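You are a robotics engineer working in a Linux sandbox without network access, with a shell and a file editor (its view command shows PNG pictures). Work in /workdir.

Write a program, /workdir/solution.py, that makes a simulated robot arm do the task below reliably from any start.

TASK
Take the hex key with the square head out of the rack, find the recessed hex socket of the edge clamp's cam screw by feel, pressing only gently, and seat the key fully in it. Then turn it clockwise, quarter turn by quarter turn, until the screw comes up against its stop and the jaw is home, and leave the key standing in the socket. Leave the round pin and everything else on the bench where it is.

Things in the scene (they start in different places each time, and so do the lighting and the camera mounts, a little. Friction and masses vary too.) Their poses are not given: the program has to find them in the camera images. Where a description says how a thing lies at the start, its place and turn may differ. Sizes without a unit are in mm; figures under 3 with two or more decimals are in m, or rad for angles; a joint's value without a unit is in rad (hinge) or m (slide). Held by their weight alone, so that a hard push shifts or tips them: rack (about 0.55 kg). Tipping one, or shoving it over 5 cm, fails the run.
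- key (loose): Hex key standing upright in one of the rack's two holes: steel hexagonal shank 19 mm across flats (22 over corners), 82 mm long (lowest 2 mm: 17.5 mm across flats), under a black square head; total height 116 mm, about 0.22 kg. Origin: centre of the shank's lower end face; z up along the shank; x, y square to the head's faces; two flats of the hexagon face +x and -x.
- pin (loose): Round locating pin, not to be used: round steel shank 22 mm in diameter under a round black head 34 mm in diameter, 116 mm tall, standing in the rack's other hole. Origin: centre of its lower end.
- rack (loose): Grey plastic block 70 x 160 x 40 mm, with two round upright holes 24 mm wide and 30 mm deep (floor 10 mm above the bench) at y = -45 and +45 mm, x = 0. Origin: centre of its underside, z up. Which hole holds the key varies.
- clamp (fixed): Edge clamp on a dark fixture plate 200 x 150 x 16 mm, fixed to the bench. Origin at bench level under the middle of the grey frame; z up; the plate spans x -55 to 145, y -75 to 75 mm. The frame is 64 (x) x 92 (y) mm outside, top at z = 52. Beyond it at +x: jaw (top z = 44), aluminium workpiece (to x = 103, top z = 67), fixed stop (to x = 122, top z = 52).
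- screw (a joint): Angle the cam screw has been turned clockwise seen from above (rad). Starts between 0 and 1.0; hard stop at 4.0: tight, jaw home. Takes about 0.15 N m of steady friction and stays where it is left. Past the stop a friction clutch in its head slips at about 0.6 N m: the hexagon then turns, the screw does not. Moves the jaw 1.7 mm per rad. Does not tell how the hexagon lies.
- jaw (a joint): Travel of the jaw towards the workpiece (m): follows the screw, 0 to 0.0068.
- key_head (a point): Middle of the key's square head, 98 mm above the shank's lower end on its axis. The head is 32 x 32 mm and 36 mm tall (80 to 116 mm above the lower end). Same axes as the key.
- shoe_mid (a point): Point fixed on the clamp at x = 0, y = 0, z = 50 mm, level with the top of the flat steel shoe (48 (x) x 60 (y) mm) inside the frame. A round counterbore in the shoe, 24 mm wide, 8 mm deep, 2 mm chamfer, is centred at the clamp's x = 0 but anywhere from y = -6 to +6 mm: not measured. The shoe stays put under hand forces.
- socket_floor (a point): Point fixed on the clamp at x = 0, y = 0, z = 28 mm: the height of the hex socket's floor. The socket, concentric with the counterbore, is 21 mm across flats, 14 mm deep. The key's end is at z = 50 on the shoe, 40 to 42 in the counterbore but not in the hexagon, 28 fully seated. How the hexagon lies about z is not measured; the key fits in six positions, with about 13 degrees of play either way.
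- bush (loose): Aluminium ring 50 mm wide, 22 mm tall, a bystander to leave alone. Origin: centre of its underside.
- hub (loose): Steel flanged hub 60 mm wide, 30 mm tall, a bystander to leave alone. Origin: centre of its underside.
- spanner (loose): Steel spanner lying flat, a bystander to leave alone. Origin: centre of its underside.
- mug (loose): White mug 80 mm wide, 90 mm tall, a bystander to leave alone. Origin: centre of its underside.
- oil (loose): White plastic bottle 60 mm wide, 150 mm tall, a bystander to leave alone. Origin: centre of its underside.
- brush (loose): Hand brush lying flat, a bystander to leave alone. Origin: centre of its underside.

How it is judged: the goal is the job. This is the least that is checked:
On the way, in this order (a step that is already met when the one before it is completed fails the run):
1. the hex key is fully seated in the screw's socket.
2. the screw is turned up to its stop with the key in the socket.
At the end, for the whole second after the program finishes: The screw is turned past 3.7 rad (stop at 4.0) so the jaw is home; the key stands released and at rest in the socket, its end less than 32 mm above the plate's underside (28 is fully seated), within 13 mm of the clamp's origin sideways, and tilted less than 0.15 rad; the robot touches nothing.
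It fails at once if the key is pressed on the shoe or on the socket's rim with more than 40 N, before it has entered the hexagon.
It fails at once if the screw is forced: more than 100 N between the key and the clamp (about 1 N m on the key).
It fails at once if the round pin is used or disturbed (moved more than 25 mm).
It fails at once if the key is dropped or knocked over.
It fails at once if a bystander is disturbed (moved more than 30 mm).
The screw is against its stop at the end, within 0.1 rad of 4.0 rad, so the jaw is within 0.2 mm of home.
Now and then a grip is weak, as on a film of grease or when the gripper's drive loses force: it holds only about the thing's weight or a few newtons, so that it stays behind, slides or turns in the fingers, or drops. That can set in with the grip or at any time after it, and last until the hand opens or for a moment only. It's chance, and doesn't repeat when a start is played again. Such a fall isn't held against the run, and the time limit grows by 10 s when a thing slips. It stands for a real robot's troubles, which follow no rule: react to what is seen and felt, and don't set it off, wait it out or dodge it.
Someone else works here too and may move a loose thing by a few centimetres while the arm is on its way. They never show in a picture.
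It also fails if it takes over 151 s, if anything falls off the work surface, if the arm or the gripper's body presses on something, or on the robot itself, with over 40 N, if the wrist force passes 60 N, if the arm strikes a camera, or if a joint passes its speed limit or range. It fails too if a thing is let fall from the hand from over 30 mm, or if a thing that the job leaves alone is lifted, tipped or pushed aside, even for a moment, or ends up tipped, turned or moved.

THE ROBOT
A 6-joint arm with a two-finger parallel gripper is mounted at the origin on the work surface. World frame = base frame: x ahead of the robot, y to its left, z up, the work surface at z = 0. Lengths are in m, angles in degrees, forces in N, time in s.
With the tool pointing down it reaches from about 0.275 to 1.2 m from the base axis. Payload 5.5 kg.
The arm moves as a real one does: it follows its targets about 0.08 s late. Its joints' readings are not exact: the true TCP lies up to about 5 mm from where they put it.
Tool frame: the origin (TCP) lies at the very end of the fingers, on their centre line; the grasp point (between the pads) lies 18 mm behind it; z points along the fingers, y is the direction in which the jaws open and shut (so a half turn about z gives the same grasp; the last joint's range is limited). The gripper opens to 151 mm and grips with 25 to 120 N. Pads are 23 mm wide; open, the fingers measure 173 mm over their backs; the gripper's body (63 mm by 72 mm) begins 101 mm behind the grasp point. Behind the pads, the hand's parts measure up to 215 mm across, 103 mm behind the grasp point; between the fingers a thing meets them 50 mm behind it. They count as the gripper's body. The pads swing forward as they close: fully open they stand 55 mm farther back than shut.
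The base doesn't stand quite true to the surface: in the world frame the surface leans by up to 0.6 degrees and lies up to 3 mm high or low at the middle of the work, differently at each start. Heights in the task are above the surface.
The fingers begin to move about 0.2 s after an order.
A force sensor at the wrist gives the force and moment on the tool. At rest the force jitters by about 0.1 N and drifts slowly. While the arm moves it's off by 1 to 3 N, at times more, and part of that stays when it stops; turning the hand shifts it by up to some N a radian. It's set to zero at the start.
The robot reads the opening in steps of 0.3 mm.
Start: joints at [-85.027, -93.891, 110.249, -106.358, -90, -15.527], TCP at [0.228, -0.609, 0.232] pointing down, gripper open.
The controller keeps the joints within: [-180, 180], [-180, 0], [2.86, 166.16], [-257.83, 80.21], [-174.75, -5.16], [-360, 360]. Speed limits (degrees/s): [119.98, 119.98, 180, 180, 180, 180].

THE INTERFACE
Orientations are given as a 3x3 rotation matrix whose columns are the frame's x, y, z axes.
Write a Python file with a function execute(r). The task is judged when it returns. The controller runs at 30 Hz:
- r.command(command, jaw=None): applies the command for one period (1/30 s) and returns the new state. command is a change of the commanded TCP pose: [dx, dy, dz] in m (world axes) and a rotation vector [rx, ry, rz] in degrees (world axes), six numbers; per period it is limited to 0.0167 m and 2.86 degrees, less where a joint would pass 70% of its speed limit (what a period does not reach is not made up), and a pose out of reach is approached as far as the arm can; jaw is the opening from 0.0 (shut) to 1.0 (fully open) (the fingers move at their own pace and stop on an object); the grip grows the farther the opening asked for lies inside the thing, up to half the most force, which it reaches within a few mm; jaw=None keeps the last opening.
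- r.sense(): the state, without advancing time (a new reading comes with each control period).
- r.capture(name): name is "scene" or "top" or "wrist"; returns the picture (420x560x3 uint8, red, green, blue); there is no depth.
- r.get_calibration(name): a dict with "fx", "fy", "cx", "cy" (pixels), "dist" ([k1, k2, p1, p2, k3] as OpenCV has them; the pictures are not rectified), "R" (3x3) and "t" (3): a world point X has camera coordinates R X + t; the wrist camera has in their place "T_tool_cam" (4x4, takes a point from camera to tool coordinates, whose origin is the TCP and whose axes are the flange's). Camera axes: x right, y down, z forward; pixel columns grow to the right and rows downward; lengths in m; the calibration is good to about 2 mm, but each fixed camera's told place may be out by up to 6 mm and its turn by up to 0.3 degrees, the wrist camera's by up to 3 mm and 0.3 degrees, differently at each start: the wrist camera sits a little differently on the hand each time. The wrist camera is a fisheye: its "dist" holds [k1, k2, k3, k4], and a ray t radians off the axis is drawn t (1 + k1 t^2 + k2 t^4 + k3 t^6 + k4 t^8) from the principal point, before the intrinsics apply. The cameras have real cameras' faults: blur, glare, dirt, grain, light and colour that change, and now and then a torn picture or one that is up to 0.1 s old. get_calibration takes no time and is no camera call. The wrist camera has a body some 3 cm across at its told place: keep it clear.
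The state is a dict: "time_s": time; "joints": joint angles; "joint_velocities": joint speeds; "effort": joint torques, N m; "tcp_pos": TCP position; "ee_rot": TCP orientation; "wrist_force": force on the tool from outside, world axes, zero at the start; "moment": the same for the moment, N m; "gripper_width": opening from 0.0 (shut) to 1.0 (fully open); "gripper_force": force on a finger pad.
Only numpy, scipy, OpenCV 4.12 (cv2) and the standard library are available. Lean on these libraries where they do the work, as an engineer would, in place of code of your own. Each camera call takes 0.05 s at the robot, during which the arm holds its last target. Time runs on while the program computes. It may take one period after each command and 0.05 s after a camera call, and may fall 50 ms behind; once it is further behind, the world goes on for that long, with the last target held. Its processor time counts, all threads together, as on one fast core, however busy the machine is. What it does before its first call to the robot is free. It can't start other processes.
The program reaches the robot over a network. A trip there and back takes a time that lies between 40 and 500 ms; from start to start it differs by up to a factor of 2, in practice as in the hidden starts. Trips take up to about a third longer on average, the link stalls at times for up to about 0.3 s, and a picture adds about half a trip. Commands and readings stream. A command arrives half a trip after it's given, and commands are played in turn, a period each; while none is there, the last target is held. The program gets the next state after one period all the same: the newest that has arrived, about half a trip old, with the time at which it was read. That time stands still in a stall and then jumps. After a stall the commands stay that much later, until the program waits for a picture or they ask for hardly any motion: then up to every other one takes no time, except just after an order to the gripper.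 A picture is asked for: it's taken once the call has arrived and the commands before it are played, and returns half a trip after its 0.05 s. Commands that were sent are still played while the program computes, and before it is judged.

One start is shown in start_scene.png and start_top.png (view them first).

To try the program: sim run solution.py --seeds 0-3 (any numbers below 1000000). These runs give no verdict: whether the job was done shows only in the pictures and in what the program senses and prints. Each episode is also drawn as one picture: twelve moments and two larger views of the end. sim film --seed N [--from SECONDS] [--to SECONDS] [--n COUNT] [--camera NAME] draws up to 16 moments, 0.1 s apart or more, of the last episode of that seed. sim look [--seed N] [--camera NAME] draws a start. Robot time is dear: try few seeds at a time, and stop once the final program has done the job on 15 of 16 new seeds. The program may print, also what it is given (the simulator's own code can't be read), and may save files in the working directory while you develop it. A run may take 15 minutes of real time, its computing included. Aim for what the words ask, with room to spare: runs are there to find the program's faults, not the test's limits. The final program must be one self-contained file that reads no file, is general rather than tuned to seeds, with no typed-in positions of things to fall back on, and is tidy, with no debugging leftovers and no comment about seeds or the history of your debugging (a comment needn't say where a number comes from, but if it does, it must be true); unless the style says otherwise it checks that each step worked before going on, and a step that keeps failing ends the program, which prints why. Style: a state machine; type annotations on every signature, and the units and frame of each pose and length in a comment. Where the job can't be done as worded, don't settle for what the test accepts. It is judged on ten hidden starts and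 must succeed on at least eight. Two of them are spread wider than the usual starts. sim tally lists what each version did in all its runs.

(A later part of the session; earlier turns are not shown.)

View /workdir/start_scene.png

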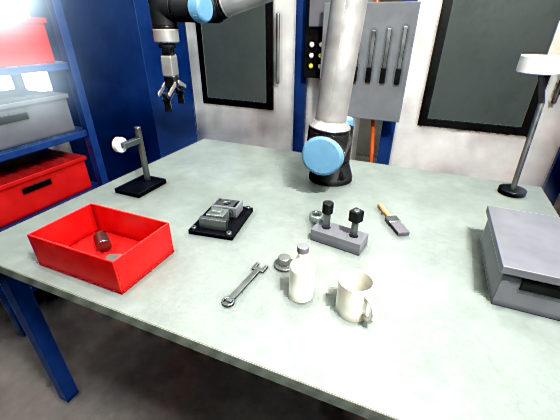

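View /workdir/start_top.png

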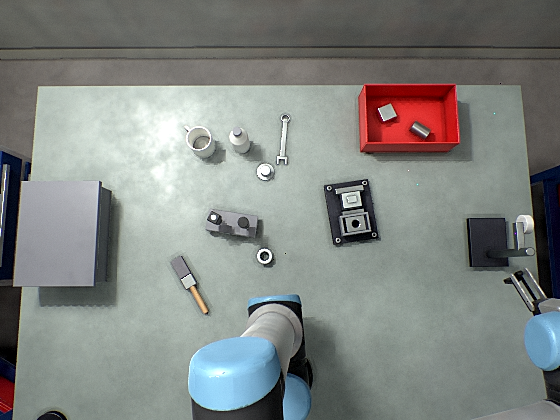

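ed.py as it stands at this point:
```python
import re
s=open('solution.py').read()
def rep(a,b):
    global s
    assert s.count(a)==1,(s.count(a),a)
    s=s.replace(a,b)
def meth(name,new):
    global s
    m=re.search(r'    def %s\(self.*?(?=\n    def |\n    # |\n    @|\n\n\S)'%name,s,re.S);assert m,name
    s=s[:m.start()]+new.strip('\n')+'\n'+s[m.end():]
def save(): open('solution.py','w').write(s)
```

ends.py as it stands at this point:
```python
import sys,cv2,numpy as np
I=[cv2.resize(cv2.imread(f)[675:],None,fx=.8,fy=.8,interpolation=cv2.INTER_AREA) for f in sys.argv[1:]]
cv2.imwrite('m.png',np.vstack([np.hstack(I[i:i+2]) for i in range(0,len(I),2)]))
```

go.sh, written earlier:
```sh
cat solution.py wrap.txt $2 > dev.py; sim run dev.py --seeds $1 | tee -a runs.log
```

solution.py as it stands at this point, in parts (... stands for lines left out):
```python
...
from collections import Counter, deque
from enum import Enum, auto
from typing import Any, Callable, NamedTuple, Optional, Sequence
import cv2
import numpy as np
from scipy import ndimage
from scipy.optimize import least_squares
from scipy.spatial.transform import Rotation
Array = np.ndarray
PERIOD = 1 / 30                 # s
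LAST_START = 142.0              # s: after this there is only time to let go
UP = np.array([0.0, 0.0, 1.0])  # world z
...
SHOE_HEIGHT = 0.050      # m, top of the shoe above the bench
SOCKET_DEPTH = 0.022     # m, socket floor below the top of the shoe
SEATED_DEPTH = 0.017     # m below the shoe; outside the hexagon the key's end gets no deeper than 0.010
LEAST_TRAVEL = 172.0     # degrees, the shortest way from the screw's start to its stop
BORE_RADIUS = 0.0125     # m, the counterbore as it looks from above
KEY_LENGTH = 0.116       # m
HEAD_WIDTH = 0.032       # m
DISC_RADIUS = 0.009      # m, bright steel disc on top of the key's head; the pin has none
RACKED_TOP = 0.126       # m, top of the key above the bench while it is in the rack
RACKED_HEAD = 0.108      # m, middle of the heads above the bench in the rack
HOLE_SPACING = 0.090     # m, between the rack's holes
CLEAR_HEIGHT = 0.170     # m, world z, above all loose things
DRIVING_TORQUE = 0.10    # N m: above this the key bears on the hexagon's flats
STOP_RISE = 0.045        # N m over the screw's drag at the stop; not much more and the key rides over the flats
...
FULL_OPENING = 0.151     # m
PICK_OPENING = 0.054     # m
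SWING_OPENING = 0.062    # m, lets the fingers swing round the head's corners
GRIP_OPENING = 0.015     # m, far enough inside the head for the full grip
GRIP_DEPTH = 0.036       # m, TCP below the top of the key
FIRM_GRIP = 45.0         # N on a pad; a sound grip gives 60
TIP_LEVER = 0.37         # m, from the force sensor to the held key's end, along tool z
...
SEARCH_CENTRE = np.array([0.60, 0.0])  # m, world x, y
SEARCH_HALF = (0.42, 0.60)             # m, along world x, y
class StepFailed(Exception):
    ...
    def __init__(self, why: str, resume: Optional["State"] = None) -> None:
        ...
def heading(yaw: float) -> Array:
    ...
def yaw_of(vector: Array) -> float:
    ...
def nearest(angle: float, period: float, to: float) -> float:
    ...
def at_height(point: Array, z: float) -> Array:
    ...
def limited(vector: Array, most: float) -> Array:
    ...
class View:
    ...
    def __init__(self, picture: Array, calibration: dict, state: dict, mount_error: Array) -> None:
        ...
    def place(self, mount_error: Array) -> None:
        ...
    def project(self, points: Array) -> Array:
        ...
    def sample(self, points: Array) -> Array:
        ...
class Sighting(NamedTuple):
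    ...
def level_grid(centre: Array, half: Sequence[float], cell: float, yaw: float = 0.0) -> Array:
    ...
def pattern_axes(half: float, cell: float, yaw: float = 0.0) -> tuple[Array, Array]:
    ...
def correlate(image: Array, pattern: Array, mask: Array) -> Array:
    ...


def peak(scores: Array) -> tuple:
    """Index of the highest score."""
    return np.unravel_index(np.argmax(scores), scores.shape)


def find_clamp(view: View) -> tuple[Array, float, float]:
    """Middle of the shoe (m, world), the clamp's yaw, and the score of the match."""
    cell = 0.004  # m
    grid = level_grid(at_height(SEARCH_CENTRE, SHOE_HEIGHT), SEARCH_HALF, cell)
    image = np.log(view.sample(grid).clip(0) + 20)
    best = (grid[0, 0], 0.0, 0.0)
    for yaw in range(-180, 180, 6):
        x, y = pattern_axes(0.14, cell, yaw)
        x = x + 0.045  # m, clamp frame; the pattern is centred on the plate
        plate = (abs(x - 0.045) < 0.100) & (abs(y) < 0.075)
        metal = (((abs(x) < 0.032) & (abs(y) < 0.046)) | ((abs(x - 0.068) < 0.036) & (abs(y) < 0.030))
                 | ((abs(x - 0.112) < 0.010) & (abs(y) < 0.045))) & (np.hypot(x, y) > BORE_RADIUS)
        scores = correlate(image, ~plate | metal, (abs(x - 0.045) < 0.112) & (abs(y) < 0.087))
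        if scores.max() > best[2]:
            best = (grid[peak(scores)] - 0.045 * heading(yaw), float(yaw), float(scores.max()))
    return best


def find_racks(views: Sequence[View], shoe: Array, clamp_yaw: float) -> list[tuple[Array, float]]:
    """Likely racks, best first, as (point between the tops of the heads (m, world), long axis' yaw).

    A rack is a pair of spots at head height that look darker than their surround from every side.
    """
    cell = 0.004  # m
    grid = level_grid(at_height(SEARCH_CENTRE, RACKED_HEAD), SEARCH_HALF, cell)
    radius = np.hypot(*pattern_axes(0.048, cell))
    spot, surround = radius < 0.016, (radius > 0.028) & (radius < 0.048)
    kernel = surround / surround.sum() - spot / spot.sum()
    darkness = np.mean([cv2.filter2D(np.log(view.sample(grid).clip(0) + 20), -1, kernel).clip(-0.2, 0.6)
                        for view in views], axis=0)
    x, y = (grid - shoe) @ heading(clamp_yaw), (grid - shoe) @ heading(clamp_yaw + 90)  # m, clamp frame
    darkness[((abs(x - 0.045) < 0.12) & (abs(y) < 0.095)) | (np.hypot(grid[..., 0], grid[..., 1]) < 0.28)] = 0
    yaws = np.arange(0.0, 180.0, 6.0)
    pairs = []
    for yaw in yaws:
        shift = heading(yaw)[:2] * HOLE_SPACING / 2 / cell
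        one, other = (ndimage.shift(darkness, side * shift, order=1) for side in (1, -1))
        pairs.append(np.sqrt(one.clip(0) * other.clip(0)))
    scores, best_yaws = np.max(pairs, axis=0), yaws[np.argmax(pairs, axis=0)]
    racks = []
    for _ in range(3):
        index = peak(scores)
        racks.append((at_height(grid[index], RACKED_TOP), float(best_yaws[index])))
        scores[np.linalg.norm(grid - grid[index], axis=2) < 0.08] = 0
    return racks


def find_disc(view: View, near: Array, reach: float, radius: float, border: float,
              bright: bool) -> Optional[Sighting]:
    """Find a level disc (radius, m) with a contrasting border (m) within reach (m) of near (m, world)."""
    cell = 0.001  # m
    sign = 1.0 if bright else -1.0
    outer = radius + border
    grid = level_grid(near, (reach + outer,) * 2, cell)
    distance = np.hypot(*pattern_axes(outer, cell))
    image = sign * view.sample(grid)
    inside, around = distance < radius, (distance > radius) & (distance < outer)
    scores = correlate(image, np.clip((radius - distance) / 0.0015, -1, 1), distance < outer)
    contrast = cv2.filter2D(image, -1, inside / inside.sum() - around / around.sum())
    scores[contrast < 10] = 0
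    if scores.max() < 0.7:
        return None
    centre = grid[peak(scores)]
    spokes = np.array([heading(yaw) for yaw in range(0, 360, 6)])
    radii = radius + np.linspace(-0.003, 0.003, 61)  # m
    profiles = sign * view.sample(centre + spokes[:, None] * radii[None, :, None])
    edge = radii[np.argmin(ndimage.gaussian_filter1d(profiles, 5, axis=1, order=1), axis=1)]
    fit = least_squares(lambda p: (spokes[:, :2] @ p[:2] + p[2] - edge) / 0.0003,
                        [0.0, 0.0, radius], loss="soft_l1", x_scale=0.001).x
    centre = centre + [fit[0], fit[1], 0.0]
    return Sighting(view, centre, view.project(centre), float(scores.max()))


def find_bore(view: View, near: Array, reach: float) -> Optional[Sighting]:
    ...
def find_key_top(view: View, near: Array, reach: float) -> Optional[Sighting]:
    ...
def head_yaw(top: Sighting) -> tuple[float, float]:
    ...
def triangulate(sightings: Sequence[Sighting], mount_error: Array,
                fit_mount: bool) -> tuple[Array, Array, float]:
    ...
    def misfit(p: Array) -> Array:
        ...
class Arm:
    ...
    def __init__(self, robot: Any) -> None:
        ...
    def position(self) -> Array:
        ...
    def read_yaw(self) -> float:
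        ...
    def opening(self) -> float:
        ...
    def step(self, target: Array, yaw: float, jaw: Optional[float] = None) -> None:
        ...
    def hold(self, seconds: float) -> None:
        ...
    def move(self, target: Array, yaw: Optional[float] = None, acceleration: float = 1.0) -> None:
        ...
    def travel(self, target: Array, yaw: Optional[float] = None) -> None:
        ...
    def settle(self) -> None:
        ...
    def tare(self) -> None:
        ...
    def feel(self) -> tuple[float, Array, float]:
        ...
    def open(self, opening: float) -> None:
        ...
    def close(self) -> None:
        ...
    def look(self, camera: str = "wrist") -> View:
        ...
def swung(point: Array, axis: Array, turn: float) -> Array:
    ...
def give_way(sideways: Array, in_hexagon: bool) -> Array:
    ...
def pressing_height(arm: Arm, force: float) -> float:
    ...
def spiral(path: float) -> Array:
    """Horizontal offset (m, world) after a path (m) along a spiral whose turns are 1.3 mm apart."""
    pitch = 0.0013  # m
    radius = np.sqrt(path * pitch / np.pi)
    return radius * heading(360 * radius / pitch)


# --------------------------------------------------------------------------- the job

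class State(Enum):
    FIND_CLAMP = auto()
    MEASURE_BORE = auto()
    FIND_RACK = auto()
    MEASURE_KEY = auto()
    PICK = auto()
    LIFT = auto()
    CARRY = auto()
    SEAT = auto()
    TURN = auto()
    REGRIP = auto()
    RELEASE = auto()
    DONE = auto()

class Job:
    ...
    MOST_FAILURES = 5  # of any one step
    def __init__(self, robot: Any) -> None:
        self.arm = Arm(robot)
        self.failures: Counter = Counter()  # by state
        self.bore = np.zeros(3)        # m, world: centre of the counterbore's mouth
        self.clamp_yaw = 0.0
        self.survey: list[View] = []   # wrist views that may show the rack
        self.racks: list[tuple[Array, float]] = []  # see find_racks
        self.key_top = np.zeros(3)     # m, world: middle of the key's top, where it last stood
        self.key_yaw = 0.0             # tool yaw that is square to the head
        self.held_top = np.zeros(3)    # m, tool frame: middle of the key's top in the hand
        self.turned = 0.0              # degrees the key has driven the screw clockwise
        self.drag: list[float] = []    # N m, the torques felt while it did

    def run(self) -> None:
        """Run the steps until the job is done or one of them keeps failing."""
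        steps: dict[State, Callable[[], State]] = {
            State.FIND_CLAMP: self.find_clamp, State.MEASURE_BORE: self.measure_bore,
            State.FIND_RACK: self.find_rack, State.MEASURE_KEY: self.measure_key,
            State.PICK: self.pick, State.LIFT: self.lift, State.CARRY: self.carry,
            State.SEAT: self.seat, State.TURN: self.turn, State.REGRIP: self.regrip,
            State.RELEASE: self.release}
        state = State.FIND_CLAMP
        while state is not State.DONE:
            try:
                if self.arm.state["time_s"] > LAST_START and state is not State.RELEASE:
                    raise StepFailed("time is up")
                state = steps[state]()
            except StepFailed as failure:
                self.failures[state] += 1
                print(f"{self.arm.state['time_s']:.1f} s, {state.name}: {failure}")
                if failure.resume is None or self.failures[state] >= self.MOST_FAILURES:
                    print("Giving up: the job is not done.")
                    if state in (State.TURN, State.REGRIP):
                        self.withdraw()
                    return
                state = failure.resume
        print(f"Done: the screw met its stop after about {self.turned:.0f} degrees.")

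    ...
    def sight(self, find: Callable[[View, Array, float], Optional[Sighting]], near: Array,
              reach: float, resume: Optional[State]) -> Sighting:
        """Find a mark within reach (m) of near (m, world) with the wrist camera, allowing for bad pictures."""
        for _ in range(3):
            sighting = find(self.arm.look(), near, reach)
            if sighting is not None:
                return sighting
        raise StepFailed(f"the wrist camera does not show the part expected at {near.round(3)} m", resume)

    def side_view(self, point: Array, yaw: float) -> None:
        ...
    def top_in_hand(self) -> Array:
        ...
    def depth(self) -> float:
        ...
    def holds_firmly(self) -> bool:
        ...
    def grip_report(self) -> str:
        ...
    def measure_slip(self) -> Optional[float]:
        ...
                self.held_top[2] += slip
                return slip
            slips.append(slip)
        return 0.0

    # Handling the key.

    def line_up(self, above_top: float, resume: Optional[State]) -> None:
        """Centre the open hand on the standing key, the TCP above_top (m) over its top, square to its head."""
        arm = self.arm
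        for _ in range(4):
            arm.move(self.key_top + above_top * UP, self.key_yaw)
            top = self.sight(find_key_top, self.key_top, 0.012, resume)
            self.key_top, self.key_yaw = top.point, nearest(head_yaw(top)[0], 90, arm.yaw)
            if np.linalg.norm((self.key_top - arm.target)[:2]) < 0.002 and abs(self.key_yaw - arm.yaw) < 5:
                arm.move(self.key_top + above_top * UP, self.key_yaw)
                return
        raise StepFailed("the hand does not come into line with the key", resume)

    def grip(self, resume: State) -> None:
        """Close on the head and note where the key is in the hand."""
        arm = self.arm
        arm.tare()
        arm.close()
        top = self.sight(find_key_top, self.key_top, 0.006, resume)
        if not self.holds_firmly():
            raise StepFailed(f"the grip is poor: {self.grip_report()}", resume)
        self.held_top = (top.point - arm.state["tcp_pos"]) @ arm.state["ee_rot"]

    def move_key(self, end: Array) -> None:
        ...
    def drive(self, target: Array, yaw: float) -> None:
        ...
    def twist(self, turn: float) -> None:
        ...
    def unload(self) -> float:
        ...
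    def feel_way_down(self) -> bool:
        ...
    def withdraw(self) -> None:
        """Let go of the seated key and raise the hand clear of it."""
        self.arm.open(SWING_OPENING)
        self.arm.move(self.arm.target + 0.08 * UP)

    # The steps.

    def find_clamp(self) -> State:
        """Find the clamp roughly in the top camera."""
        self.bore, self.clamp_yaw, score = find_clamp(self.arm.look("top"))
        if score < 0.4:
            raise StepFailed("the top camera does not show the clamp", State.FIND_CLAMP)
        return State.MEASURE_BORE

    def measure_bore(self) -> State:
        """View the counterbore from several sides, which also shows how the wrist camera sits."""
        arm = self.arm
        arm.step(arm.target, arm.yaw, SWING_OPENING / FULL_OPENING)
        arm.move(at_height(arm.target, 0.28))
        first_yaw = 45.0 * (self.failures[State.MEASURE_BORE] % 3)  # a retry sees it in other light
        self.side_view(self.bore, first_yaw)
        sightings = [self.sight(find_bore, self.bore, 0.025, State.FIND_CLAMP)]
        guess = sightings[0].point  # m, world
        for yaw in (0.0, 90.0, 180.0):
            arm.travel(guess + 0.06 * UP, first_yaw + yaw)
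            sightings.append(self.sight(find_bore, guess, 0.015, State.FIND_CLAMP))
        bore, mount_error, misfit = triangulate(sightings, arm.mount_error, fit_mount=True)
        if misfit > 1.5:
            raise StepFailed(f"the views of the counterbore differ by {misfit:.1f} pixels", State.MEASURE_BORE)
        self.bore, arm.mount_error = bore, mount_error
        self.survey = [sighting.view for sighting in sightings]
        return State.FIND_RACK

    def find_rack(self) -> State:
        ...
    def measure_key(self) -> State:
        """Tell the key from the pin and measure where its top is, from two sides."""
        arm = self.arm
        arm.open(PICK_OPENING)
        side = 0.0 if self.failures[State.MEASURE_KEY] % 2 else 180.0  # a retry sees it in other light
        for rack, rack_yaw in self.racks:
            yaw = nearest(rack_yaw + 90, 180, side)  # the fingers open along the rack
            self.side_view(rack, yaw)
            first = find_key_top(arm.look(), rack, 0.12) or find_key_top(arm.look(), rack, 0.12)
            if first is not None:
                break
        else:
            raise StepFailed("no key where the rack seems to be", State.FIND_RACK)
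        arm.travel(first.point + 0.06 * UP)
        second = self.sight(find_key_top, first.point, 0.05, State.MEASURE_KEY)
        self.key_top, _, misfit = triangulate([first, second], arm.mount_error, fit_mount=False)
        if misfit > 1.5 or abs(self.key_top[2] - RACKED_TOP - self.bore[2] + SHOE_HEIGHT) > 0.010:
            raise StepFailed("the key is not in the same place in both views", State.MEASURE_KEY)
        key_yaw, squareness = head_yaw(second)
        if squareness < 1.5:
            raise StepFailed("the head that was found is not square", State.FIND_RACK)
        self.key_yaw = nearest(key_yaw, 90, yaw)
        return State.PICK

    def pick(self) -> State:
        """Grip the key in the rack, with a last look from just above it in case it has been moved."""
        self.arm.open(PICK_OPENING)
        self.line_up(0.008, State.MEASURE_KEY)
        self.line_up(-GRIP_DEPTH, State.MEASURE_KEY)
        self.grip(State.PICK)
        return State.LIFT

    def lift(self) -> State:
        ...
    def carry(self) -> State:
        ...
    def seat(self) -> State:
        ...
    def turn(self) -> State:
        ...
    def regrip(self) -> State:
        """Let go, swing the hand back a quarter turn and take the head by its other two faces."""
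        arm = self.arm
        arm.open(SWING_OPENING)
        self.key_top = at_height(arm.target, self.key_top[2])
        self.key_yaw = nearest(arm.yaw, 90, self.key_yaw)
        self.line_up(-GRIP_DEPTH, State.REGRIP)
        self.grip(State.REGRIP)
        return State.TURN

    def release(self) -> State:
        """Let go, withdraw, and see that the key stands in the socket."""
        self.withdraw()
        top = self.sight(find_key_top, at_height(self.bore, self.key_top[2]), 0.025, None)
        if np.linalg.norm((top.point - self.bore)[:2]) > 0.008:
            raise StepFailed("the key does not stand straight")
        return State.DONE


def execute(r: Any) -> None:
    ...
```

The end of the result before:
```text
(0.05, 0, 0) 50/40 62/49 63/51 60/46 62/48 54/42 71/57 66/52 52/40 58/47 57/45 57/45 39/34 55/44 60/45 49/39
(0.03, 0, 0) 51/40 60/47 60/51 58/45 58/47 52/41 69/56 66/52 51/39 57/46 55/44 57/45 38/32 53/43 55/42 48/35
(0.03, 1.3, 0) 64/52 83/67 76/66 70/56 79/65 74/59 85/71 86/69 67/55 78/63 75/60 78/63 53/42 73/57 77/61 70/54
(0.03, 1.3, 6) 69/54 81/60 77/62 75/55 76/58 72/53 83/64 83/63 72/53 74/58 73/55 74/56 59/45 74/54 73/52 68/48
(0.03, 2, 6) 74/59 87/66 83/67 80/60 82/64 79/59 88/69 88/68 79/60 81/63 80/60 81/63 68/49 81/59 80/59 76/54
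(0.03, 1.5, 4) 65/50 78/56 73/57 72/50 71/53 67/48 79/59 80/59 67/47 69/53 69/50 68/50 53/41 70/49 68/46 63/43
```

```bash
cd /workdir; cat > e5.py <<'E'
import ed
from ed import *
a=ed.s.index('def find_clamp(view');b=ed.s.index('def find_racks')
ed.s=ed.s[:a]+'''def best_places(scores: Sequence[Array], yaws: Array, grid: Array) -> list[tuple[Array, float]]:
    """The three best distinct (grid point (m, world), yaw), given one map of scores per yaw."""
    stack = np.array(scores)
    places = []
    for _ in range(3):
        layer, row, column = peak(stack)
        places.append((grid[row, column], float(yaws[layer])))
        alike = np.abs((yaws - yaws[layer] + 180) % 360 - 180) < 60
        stack[alike[:, None, None] & (np.linalg.norm(grid - grid[row, column], axis=2) < 0.06)] = 0
    return places


def band_pass(image: Array) -> Array:
    """The image without its grain and without its broad shading."""
    return ndimage.gaussian_filter(image, 2) - ndimage.gaussian_filter(image, 6)


def find_clamps(view: View) -> list[tuple[Array, float]]:
    """Likely clamps, best first, as (middle of the shoe (m, world), the clamp's yaw)."""
    cell = 0.004  # m
    grid = level_grid(at_height(SEARCH_CENTRE, SHOE_HEIGHT), SEARCH_HALF, cell)
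    image = band_pass(np.log(view.sample(grid).clip(0) + 20))
    yaws = np.arange(-180.0, 180.0, 6.0)
    scores = []
    for yaw in yaws:
        x, y = pattern_axes(0.14, cell, yaw)
        x = x + 0.045  # m, clamp frame; the pattern is centred on the plate
        plate = (abs(x - 0.045) < 0.100) & (abs(y) < 0.075)
        metal = (((abs(x) < 0.032) & (abs(y) < 0.046)) | ((abs(x - 0.068) < 0.036) & (abs(y) < 0.030))
                 | ((abs(x - 0.112) < 0.010) & (abs(y) < 0.045))) & (np.hypot(x, y) > BORE_RADIUS)
        pattern = band_pass((~plate | metal).astype(float))
        scores.append(correlate(image, pattern, (abs(x - 0.045) < 0.112) & (abs(y) < 0.087)))
    if np.max(scores) < 0.4:
        return []
    return [(middle - 0.045 * heading(yaw), yaw) for middle, yaw in best_places(scores, yaws, grid)]


'''+ed.s[b:]
a=ed.s.index('    scores, best_yaws =');b=ed.s.index('\n\ndef find_disc')
ed.s=ed.s[:a]+'    return [(at_height(middle, RACKED_TOP), yaw) for middle, yaw in best_places(pairs, yaws, grid, 180)]\n'+ed.s[b:]
rep("grid: Array) -> list[tuple[Array, float]]:","grid: Array, period: float) -> list[tuple[Array, float]]:")
rep("given one map of scores per yaw.","given a map of scores for each yaw in a period.")
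rep("(yaws - yaws[layer] + 180) % 360 - 180) < 60","(yaws - yaws[layer] + period / 2) % period - period / 2) <= 90")
rep("best_places(scores, yaws, grid)]","best_places(scores, yaws, grid, 360)]")
meth('find_clamp','''
    def find_clamp(self) -> State:
        """Find the clamp roughly in the top camera."""
        self.clamps = find_clamps(self.arm.look("top"))
        if not self.clamps:
            raise StepFailed("the top camera does not show the clamp", State.FIND_CLAMP)
        return State.MEASURE_BORE
''')
rep('''        self.bore = np.zeros(3) ''','''        self.clamps: list[tuple[Array, float]] = []  # see find_clamps
        self.bore = np.zeros(3) ''')
rep('''        self.side_view(self.bore, first_yaw)
        sightings = [self.sight(find_bore, self.bore, 0.025, State.FIND_CLAMP)]
        guess = sightings[0].point  # m, world
''','''        for shoe, clamp_yaw in self.clamps:
            self.side_view(shoe, first_yaw)
            first = find_bore(arm.look(), shoe, 0.03) or find_bore(arm.look(), shoe, 0.03)
            if first is not None:
                break
        else:
            raise StepFailed("no counterbore where the clamp seems to be", State.MEASURE_BORE)
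        sightings = [first]
''')
rep("arm.travel(guess +","arm.travel(first.point +")
rep("find_bore, guess, 0.015, State.FIND_CLAMP","find_bore, first.point, 0.015, State.MEASURE_BORE")
rep("self.bore, arm.mount_error = bore, mount_error","self.bore, self.clamp_yaw, arm.mount_error = bore, clamp_yaw, mount_error")
save()
E
python3 e5.py; awk 'length>120' solution.py; python3 - <<'E'
import pickle,glob
from solution import *
for f in sorted(glob.glob('old/*.pkl')):
    V,L=pickle.load(open(f,'rb'));b=L[-1][6];me=V[-1][3]
    C=find_clamps(View(*V[0][:3],me));R=find_racks([View(*v[:3],me) for v in V if v[4] in('measure_bore','find_rack')],b,C[0][1])
    k=[l for l in L if l[0]=='lift'][0][1]
    print(((C[0][0]-b)*1e3).round(),[c[1] for c in C],round(1e3*np.linalg.norm((R[0][0]-k)[:2])))
E
md5sum solution.py; sim run solution.py --seeds 200-207
```

```text
[-2.  0.  4.] [-18.0, 162.0, 0.0] 55
[10.  3.  1.] [12.0, -168.0, 30.0] 38
[ 2. -7. -3.] [-6.0, 174.0, 18.0] 41
[2. 2. 0.] [-12.0, 168.0, 162.0] 50
[-1. 10.  6.] [-12.0, 174.0, 168.0] 56
[1. 4. 2.] [-18.0, 168.0, 162.0] 39
[ 5. -6.  1.] [12.0, -168.0, 0.0] 39
[ 9. -1.  3.] [-18.0, 162.0, 162.0] 52
[ 4.  8. -2.] [-12.0, 162.0, 84.0] 46
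[0. 1. 3.] [6.0, -174.0, -180.0] 40
[-4. -1.  1.] [-18.0, 162.0, 156.0] 40
[7. 9. 2.] [-12.0, 174.0, -18.0] 52
c38292fa34d2b4e27e9251a6a0476ea5  solution.py
seed 200: ran (97.24 s, 1.22 s of it while the program computed)
  peaks (forces smoothed over 0.04 s; joint_speed as a share of its limit): {'wrist_N': 13.75, 'joint_speed': 0.41}
  printed:
    Done: the screw met its stop after about 197 degrees.
seed 201: ran (87.66 s, 1.32 s of it while the program computed)
  peaks (forces smoothed over 0.04 s; joint_speed as a share of its limit): {'wrist_N': 9.61, 'joint_speed': 0.41}
  printed:
    Done: the screw met its stop after about 213 degrees.
seed 202: ran (97.87 s, 1.07 s of it while the program computed)
  peaks (forces smoothed over 0.04 s; joint_speed as a share of its limit): {'wrist_N': 11.13, 'joint_speed': 0.41}
  printed:
    Done: the screw met its stop after about 216 degrees.
seed 203: ran (101.39 s, 1.44 s of it while the program computed)
  peaks (forces smoothed over 0.04 s; joint_speed as a share of its limit): {'wrist_N': 11.84, 'joint_speed': 0.41}
  printed:
    27.0 s, PICK: the grip is poor: 6 N at 31.9 mm
    34.0 s, PICK: the grip is poor: 12 N at 31.6 mm
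    Done: the screw met its stop after about 192 degrees.
seed 204: ran (88.88 s, 0.99 s of it while the program computed)
  peaks (forces smoothed over 0.04 s; joint_speed as a share of its limit): {'wrist_N': 11.96, 'joint_speed': 0.41}
  printed:
    Done: the screw met its stop after about 227 degrees.
seed 205: ran (98.55 s, 1.26 s of it while the program computed)
  peaks (forces smoothed over 0.04 s; joint_speed as a share of its limit): {'wrist_N': 12.55, 'joint_speed': 0.41}
  printed:
    28.2 s, LIFT: the key is not held fast: 66 N at 29.6 mm
    Done: the screw met its stop after about 234 degrees.
seed 206: ran (83.33 s, 1.07 s of it while the program computed)
  peaks (forces smoothed over 0.04 s; joint_speed as a share of its limit): {'wrist_N': 12.17, 'joint_speed': 0.41}
  printed:
    Done: the screw met its stop after about 234 degrees.
seed 207: ran (83.84 s, 1.22 s of it while the program computed)
  peaks (forces smoothed over 0.04 s; joint_speed as a share of its limit): {'wrist_N': 11.9, 'joint_speed': 0.47}
  printed:
    Done: the screw met its stop after about 188 degrees.
seed 200 drawn, picture: /workdir/pics/film_38_200.png
seed 201 drawn, picture: /workdir/pics/film_38_201.png
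seed 202 drawn, picture: /workdir/pics/film_38_202.png
seed 203 drawn, picture: /workdir/pics/film_38_203.png
seed 204 drawn, picture: /workdir/pics/film_38_204.png
seed 205 drawn, picture: /workdir/pics/film_38_205.png
seed 206 drawn, picture: /workdir/pics/film_38_206.png
seed 207 drawn, picture: /workdir/pics/film_38_207.png
8 run
```

```bash
cd /workdir; sim run solution.py --seeds 208-215; sim film --seed 205 --from 25 --to 31 --n 12 --camera wrist
```

```text
seed 208: ran (101.05 s, 1.23 s of it while the program computed)
  peaks (forces smoothed over 0.04 s; joint_speed as a share of its limit): {'wrist_N': 10.03, 'joint_speed': 0.41}
  printed:
    Done: the screw met its stop after about 205 degrees.
seed 209: ran (100.11 s, 1.38 s of it while the program computed)
  peaks (forces smoothed over 0.04 s; joint_speed as a share of its limit): {'wrist_N': 10.28, 'joint_speed': 0.41}
  printed:
    26.3 s, PICK: the grip is poor: 14 N at 31.6 mm
    83.2 s, TURN: the grip has weakened: 25 N at 31.4 mm
    Done: the screw met its stop after about 199 degrees.
seed 210: ran (98.28 s, 1.03 s of it while the program computed)
  peaks (forces smoothed over 0.04 s; joint_speed as a share of its limit): {'wrist_N': 12.94, 'joint_speed': 0.41}
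  printed:
    Done: the screw met its stop after about 209 degrees.
seed 211: ran (88.96 s, 1.1 s of it while the program computed)
  peaks (forces smoothed over 0.04 s; joint_speed as a share of its limit): {'wrist_N': 10.38, 'joint_speed': 0.41}
  printed:
    Done: the screw met its stop after about 184 degrees.
seed 212: ran (116.55 s, 1.23 s of it while the program computed)
  peaks (forces smoothed over 0.04 s; joint_speed as a share of its limit): {'wrist_N': 10.89, 'joint_speed': 0.41}
  printed:
    71.7 s, REGRIP: the grip is poor: 8 N at 31.9 mm
    90.5 s, REGRIP: the grip is poor: 27 N at 31.4 mm
    Done: the screw met its stop after about 232 degrees.
seed 213: ran (102.29 s, 0.97 s of it while the program computed)
  peaks (forces smoothed over 0.04 s; joint_speed as a share of its limit): {'wrist_N': 8.01, 'joint_speed': 0.41}
  printed:
    84.1 s, REGRIP: the wrist camera does not show the part expected at [ 0.568 -0.07   0.145] m
    88.0 s, REGRIP: the wrist camera does not show the part expected at [ 0.568 -0.07   0.145] m
    92.0 s, REGRIP: the wrist camera does not show the part expected at [ 0.568 -0.07   0.145] m
    95.7 s, REGRIP: the wrist camera does not show the part expected at [ 0.568 -0.07   0.145] m
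    99.8 s, REGRIP: the wrist camera does not show the part expected at [ 0.568 -0.07   0.145] m
    Giving up: the job is not done.
seed 214: ran (86.92 s, 1.14 s of it while the program computed)
  peaks (forces smoothed over 0.04 s; joint_speed as a share of its limit): {'wrist_N': 11.59, 'joint_speed': 0.41}
  printed:
    Done: the screw met its stop after about 193 degrees.
seed 215: ran (108.79 s, 1.43 s of it while the program computed)
  peaks (forces smoothed over 0.04 s; joint_speed as a share of its limit): {'wrist_N': 9.29, 'joint_speed': 0.41}
  printed:
    24.5 s, PICK: the grip is poor: 19 N at 31.6 mm
    31.1 s, PICK: the grip is poor: 16 N at 31.6 mm
    Done: the screw met its stop after about 237 degrees.
seed 208 drawn, picture: /workdir/pics/film_46_208.png
seed 209 drawn, picture: /workdir/pics/film_46_209.png
seed 210 drawn, picture: /workdir/pics/film_46_210.png
seed 211 drawn, picture: /workdir/pics/film_46_211.png
seed 212 drawn, picture: /workdir/pics/film_46_212.png
seed 213 drawn, picture: /workdir/pics/film_46_213.png
seed 214 drawn, picture: /workdir/pics/film_46_214.png
seed 215 drawn, picture: /workdir/pics/film_46_215.png
8 run
picture: /workdir/pics/part_0_205.png
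```

```bash
cd /workdir; sim film --seed 213 --from 58 --to 88 --n 16 --camera wrist; python3 ends.py pics/film_38_* pics/film_46_*; cp m.png ends.png
```

View /workdir/pics/film_46_213.png

```text
picture: /workdir/pics/part_1_213.png
```

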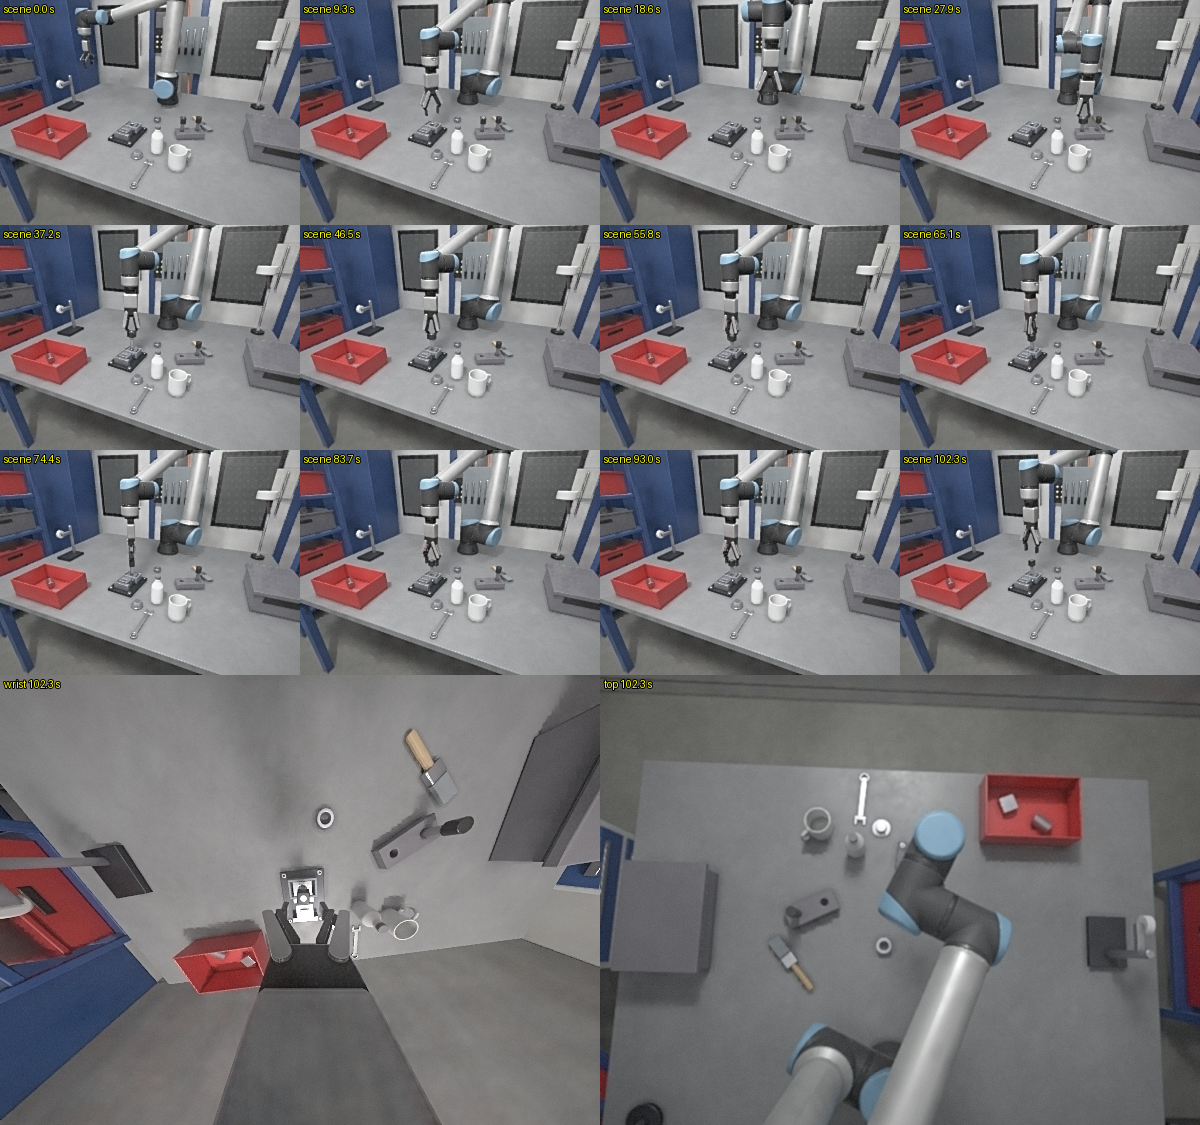

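```bash
cd /workdir; cat > e6.py <<'E'
from ed import *
rep("    REGRIP = auto()\n","    REGRIP = auto()\n    CHANGE_SIDE = auto()\n")
rep("            State.RELEASE: self.release}","            State.CHANGE_SIDE: self.change_side, State.RELEASE: self.release, State.INSPECT: self.inspect}")
rep("    RELEASE = auto()\n","    RELEASE = auto()\n    INSPECT = auto()\n")
rep("state is not State.RELEASE:","state not in (State.RELEASE, State.INSPECT):")
rep("state in (State.TURN, State.REGRIP):","state in (State.TURN, State.REGRIP, State.CHANGE_SIDE):")
rep('''    def grip(self, resume: State) -> None:''','''    def grip(self, if_unseen: State, if_poor: State) -> None:''')
rep("self.key_top, 0.006, resume)","self.key_top, 0.006, if_unseen)")
rep('''{self.grip_report()}", resume)''','''{self.grip_report()}", if_poor)''')
rep("self.grip(State.PICK)","self.grip(State.MEASURE_KEY, State.PICK)")
rep('''        self.line_up(-GRIP_DEPTH, State.REGRIP)
        self.grip(State.REGRIP)
        return State.TURN
''','''        self.line_up(-GRIP_DEPTH, State.CHANGE_SIDE)
        self.grip(State.CHANGE_SIDE, State.REGRIP)
        return State.TURN

    def change_side(self) -> State:
        """Choose a grip a quarter turn round, from where the camera meets other reflections."""
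        self.key_yaw = self.arm.yaw + (-90 if self.arm.yaw > 0 else 90)
        return State.REGRIP
''')
rep('''        side = 0.0 if self.failures[State.MEASURE_KEY] % 2 else 180.0  #''','''        retries = self.failures[State.MEASURE_KEY] + self.failures[State.PICK]
        side = 0.0 if retries % 2 else 180.0  #''')
rep('''        """Let go, withdraw, and see that the key stands in the socket."""
        self.withdraw()
''','''        """Leave the key in the socket."""
        self.withdraw()
        return State.INSPECT

    def inspect(self) -> State:
        """See that the key stands straight in the socket."""
        if self.failures[State.INSPECT]:
            self.arm.move(self.arm.target, self.arm.yaw - 45)  # a retry sees it in other light
''')
rep("0.025, None)","0.025, State.INSPECT)")
rep('"the key does not stand straight")','"the key does not stand straight", State.INSPECT)')
rep("reach: float, resume: Optional[State])","reach: float, resume: State)")
rep("above_top: float, resume: Optional[State])","above_top: float, resume: State)")
save()
E
python3 e6.py; sed -i "/spy('find_clamp'/d" wrap.txt; sh go.sh 213; python3 - <<'E'
import pickle,glob,cv2,numpy as np
V,L=pickle.load(open(glob.glob('d/r*.pkl')[0],'rb'))
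I=[cv2.resize(v[0][170:290,225:345],None,fx=3,fy=3,interpolation=cv2.INTER_CUBIC) for v in V if v[4] in('pick','regrip','inspect')][:15];I+=[I[0]*0]*15
cv2.imwrite('m.png',np.vstack([np.hstack(I[i*5:i*5+5]) for i in range(3)])[...,::-1])
E
```

View /workdir/m.png

```text
seed 213: ran (102.85 s, 1.12 s of it while the program computed)
  peaks (forces smoothed over 0.04 s; joint_speed as a share of its limit): {'wrist_N': 8.04, 'joint_speed': 0.41}
  printed:
    84.0 s, REGRIP: the wrist camera does not show the part expected at [ 0.6 -0.1  0.1] m
    Done: the screw met its stop after about 194 degrees.
    d/r56_6.pkl | FIND_CLAMP@0 | MEASURE_BORE@1 98 96 96 98 T[568.8 -69.1  49.9] [ 0.3  0.2 -0. ] 0.14 | FIND_RACK@14 | MEASURE_KEY@16 97 97 T[511.7 218.4 126.6] [ 0.3  0.2 -0. ] 0.04 y18/14 | PICK@22 94 y18/28 92 y18/28 93 | LIFT@28 93 s-0.0 Fz3.5 Fl1.1 Mz0.01 g60 d24.8 | CARRY@30 83 s0.0 Fz0.1 Fl0.8 Mz0.01 g60 d-39.8 | SEAT@35 86 s-0.2 Fz8.4 Fl8.9 Mz0.16 g60 d21.1 off[ 0.6 -0.2] | TURN@60 Fz8.4 Fl4.8 Mz0.17 g61 d21.1 | REGRIP@64 76 y74/24 81 | TURN@72 Fz6.0 Fl2.7 Mz0.17 g61 d21.1 | REGRIP@78 - - - | CHANGE_SIDE@84 | REGRIP@84 93 y81/17 92 | TURN@91 Fz7.0 Fl3.0 Mz0.25 g60 d21.1 | RELEASE@98 | INSPECT@100 97
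seed 213 drawn, picture: /workdir/pics/film_47_213.png
1 run
```

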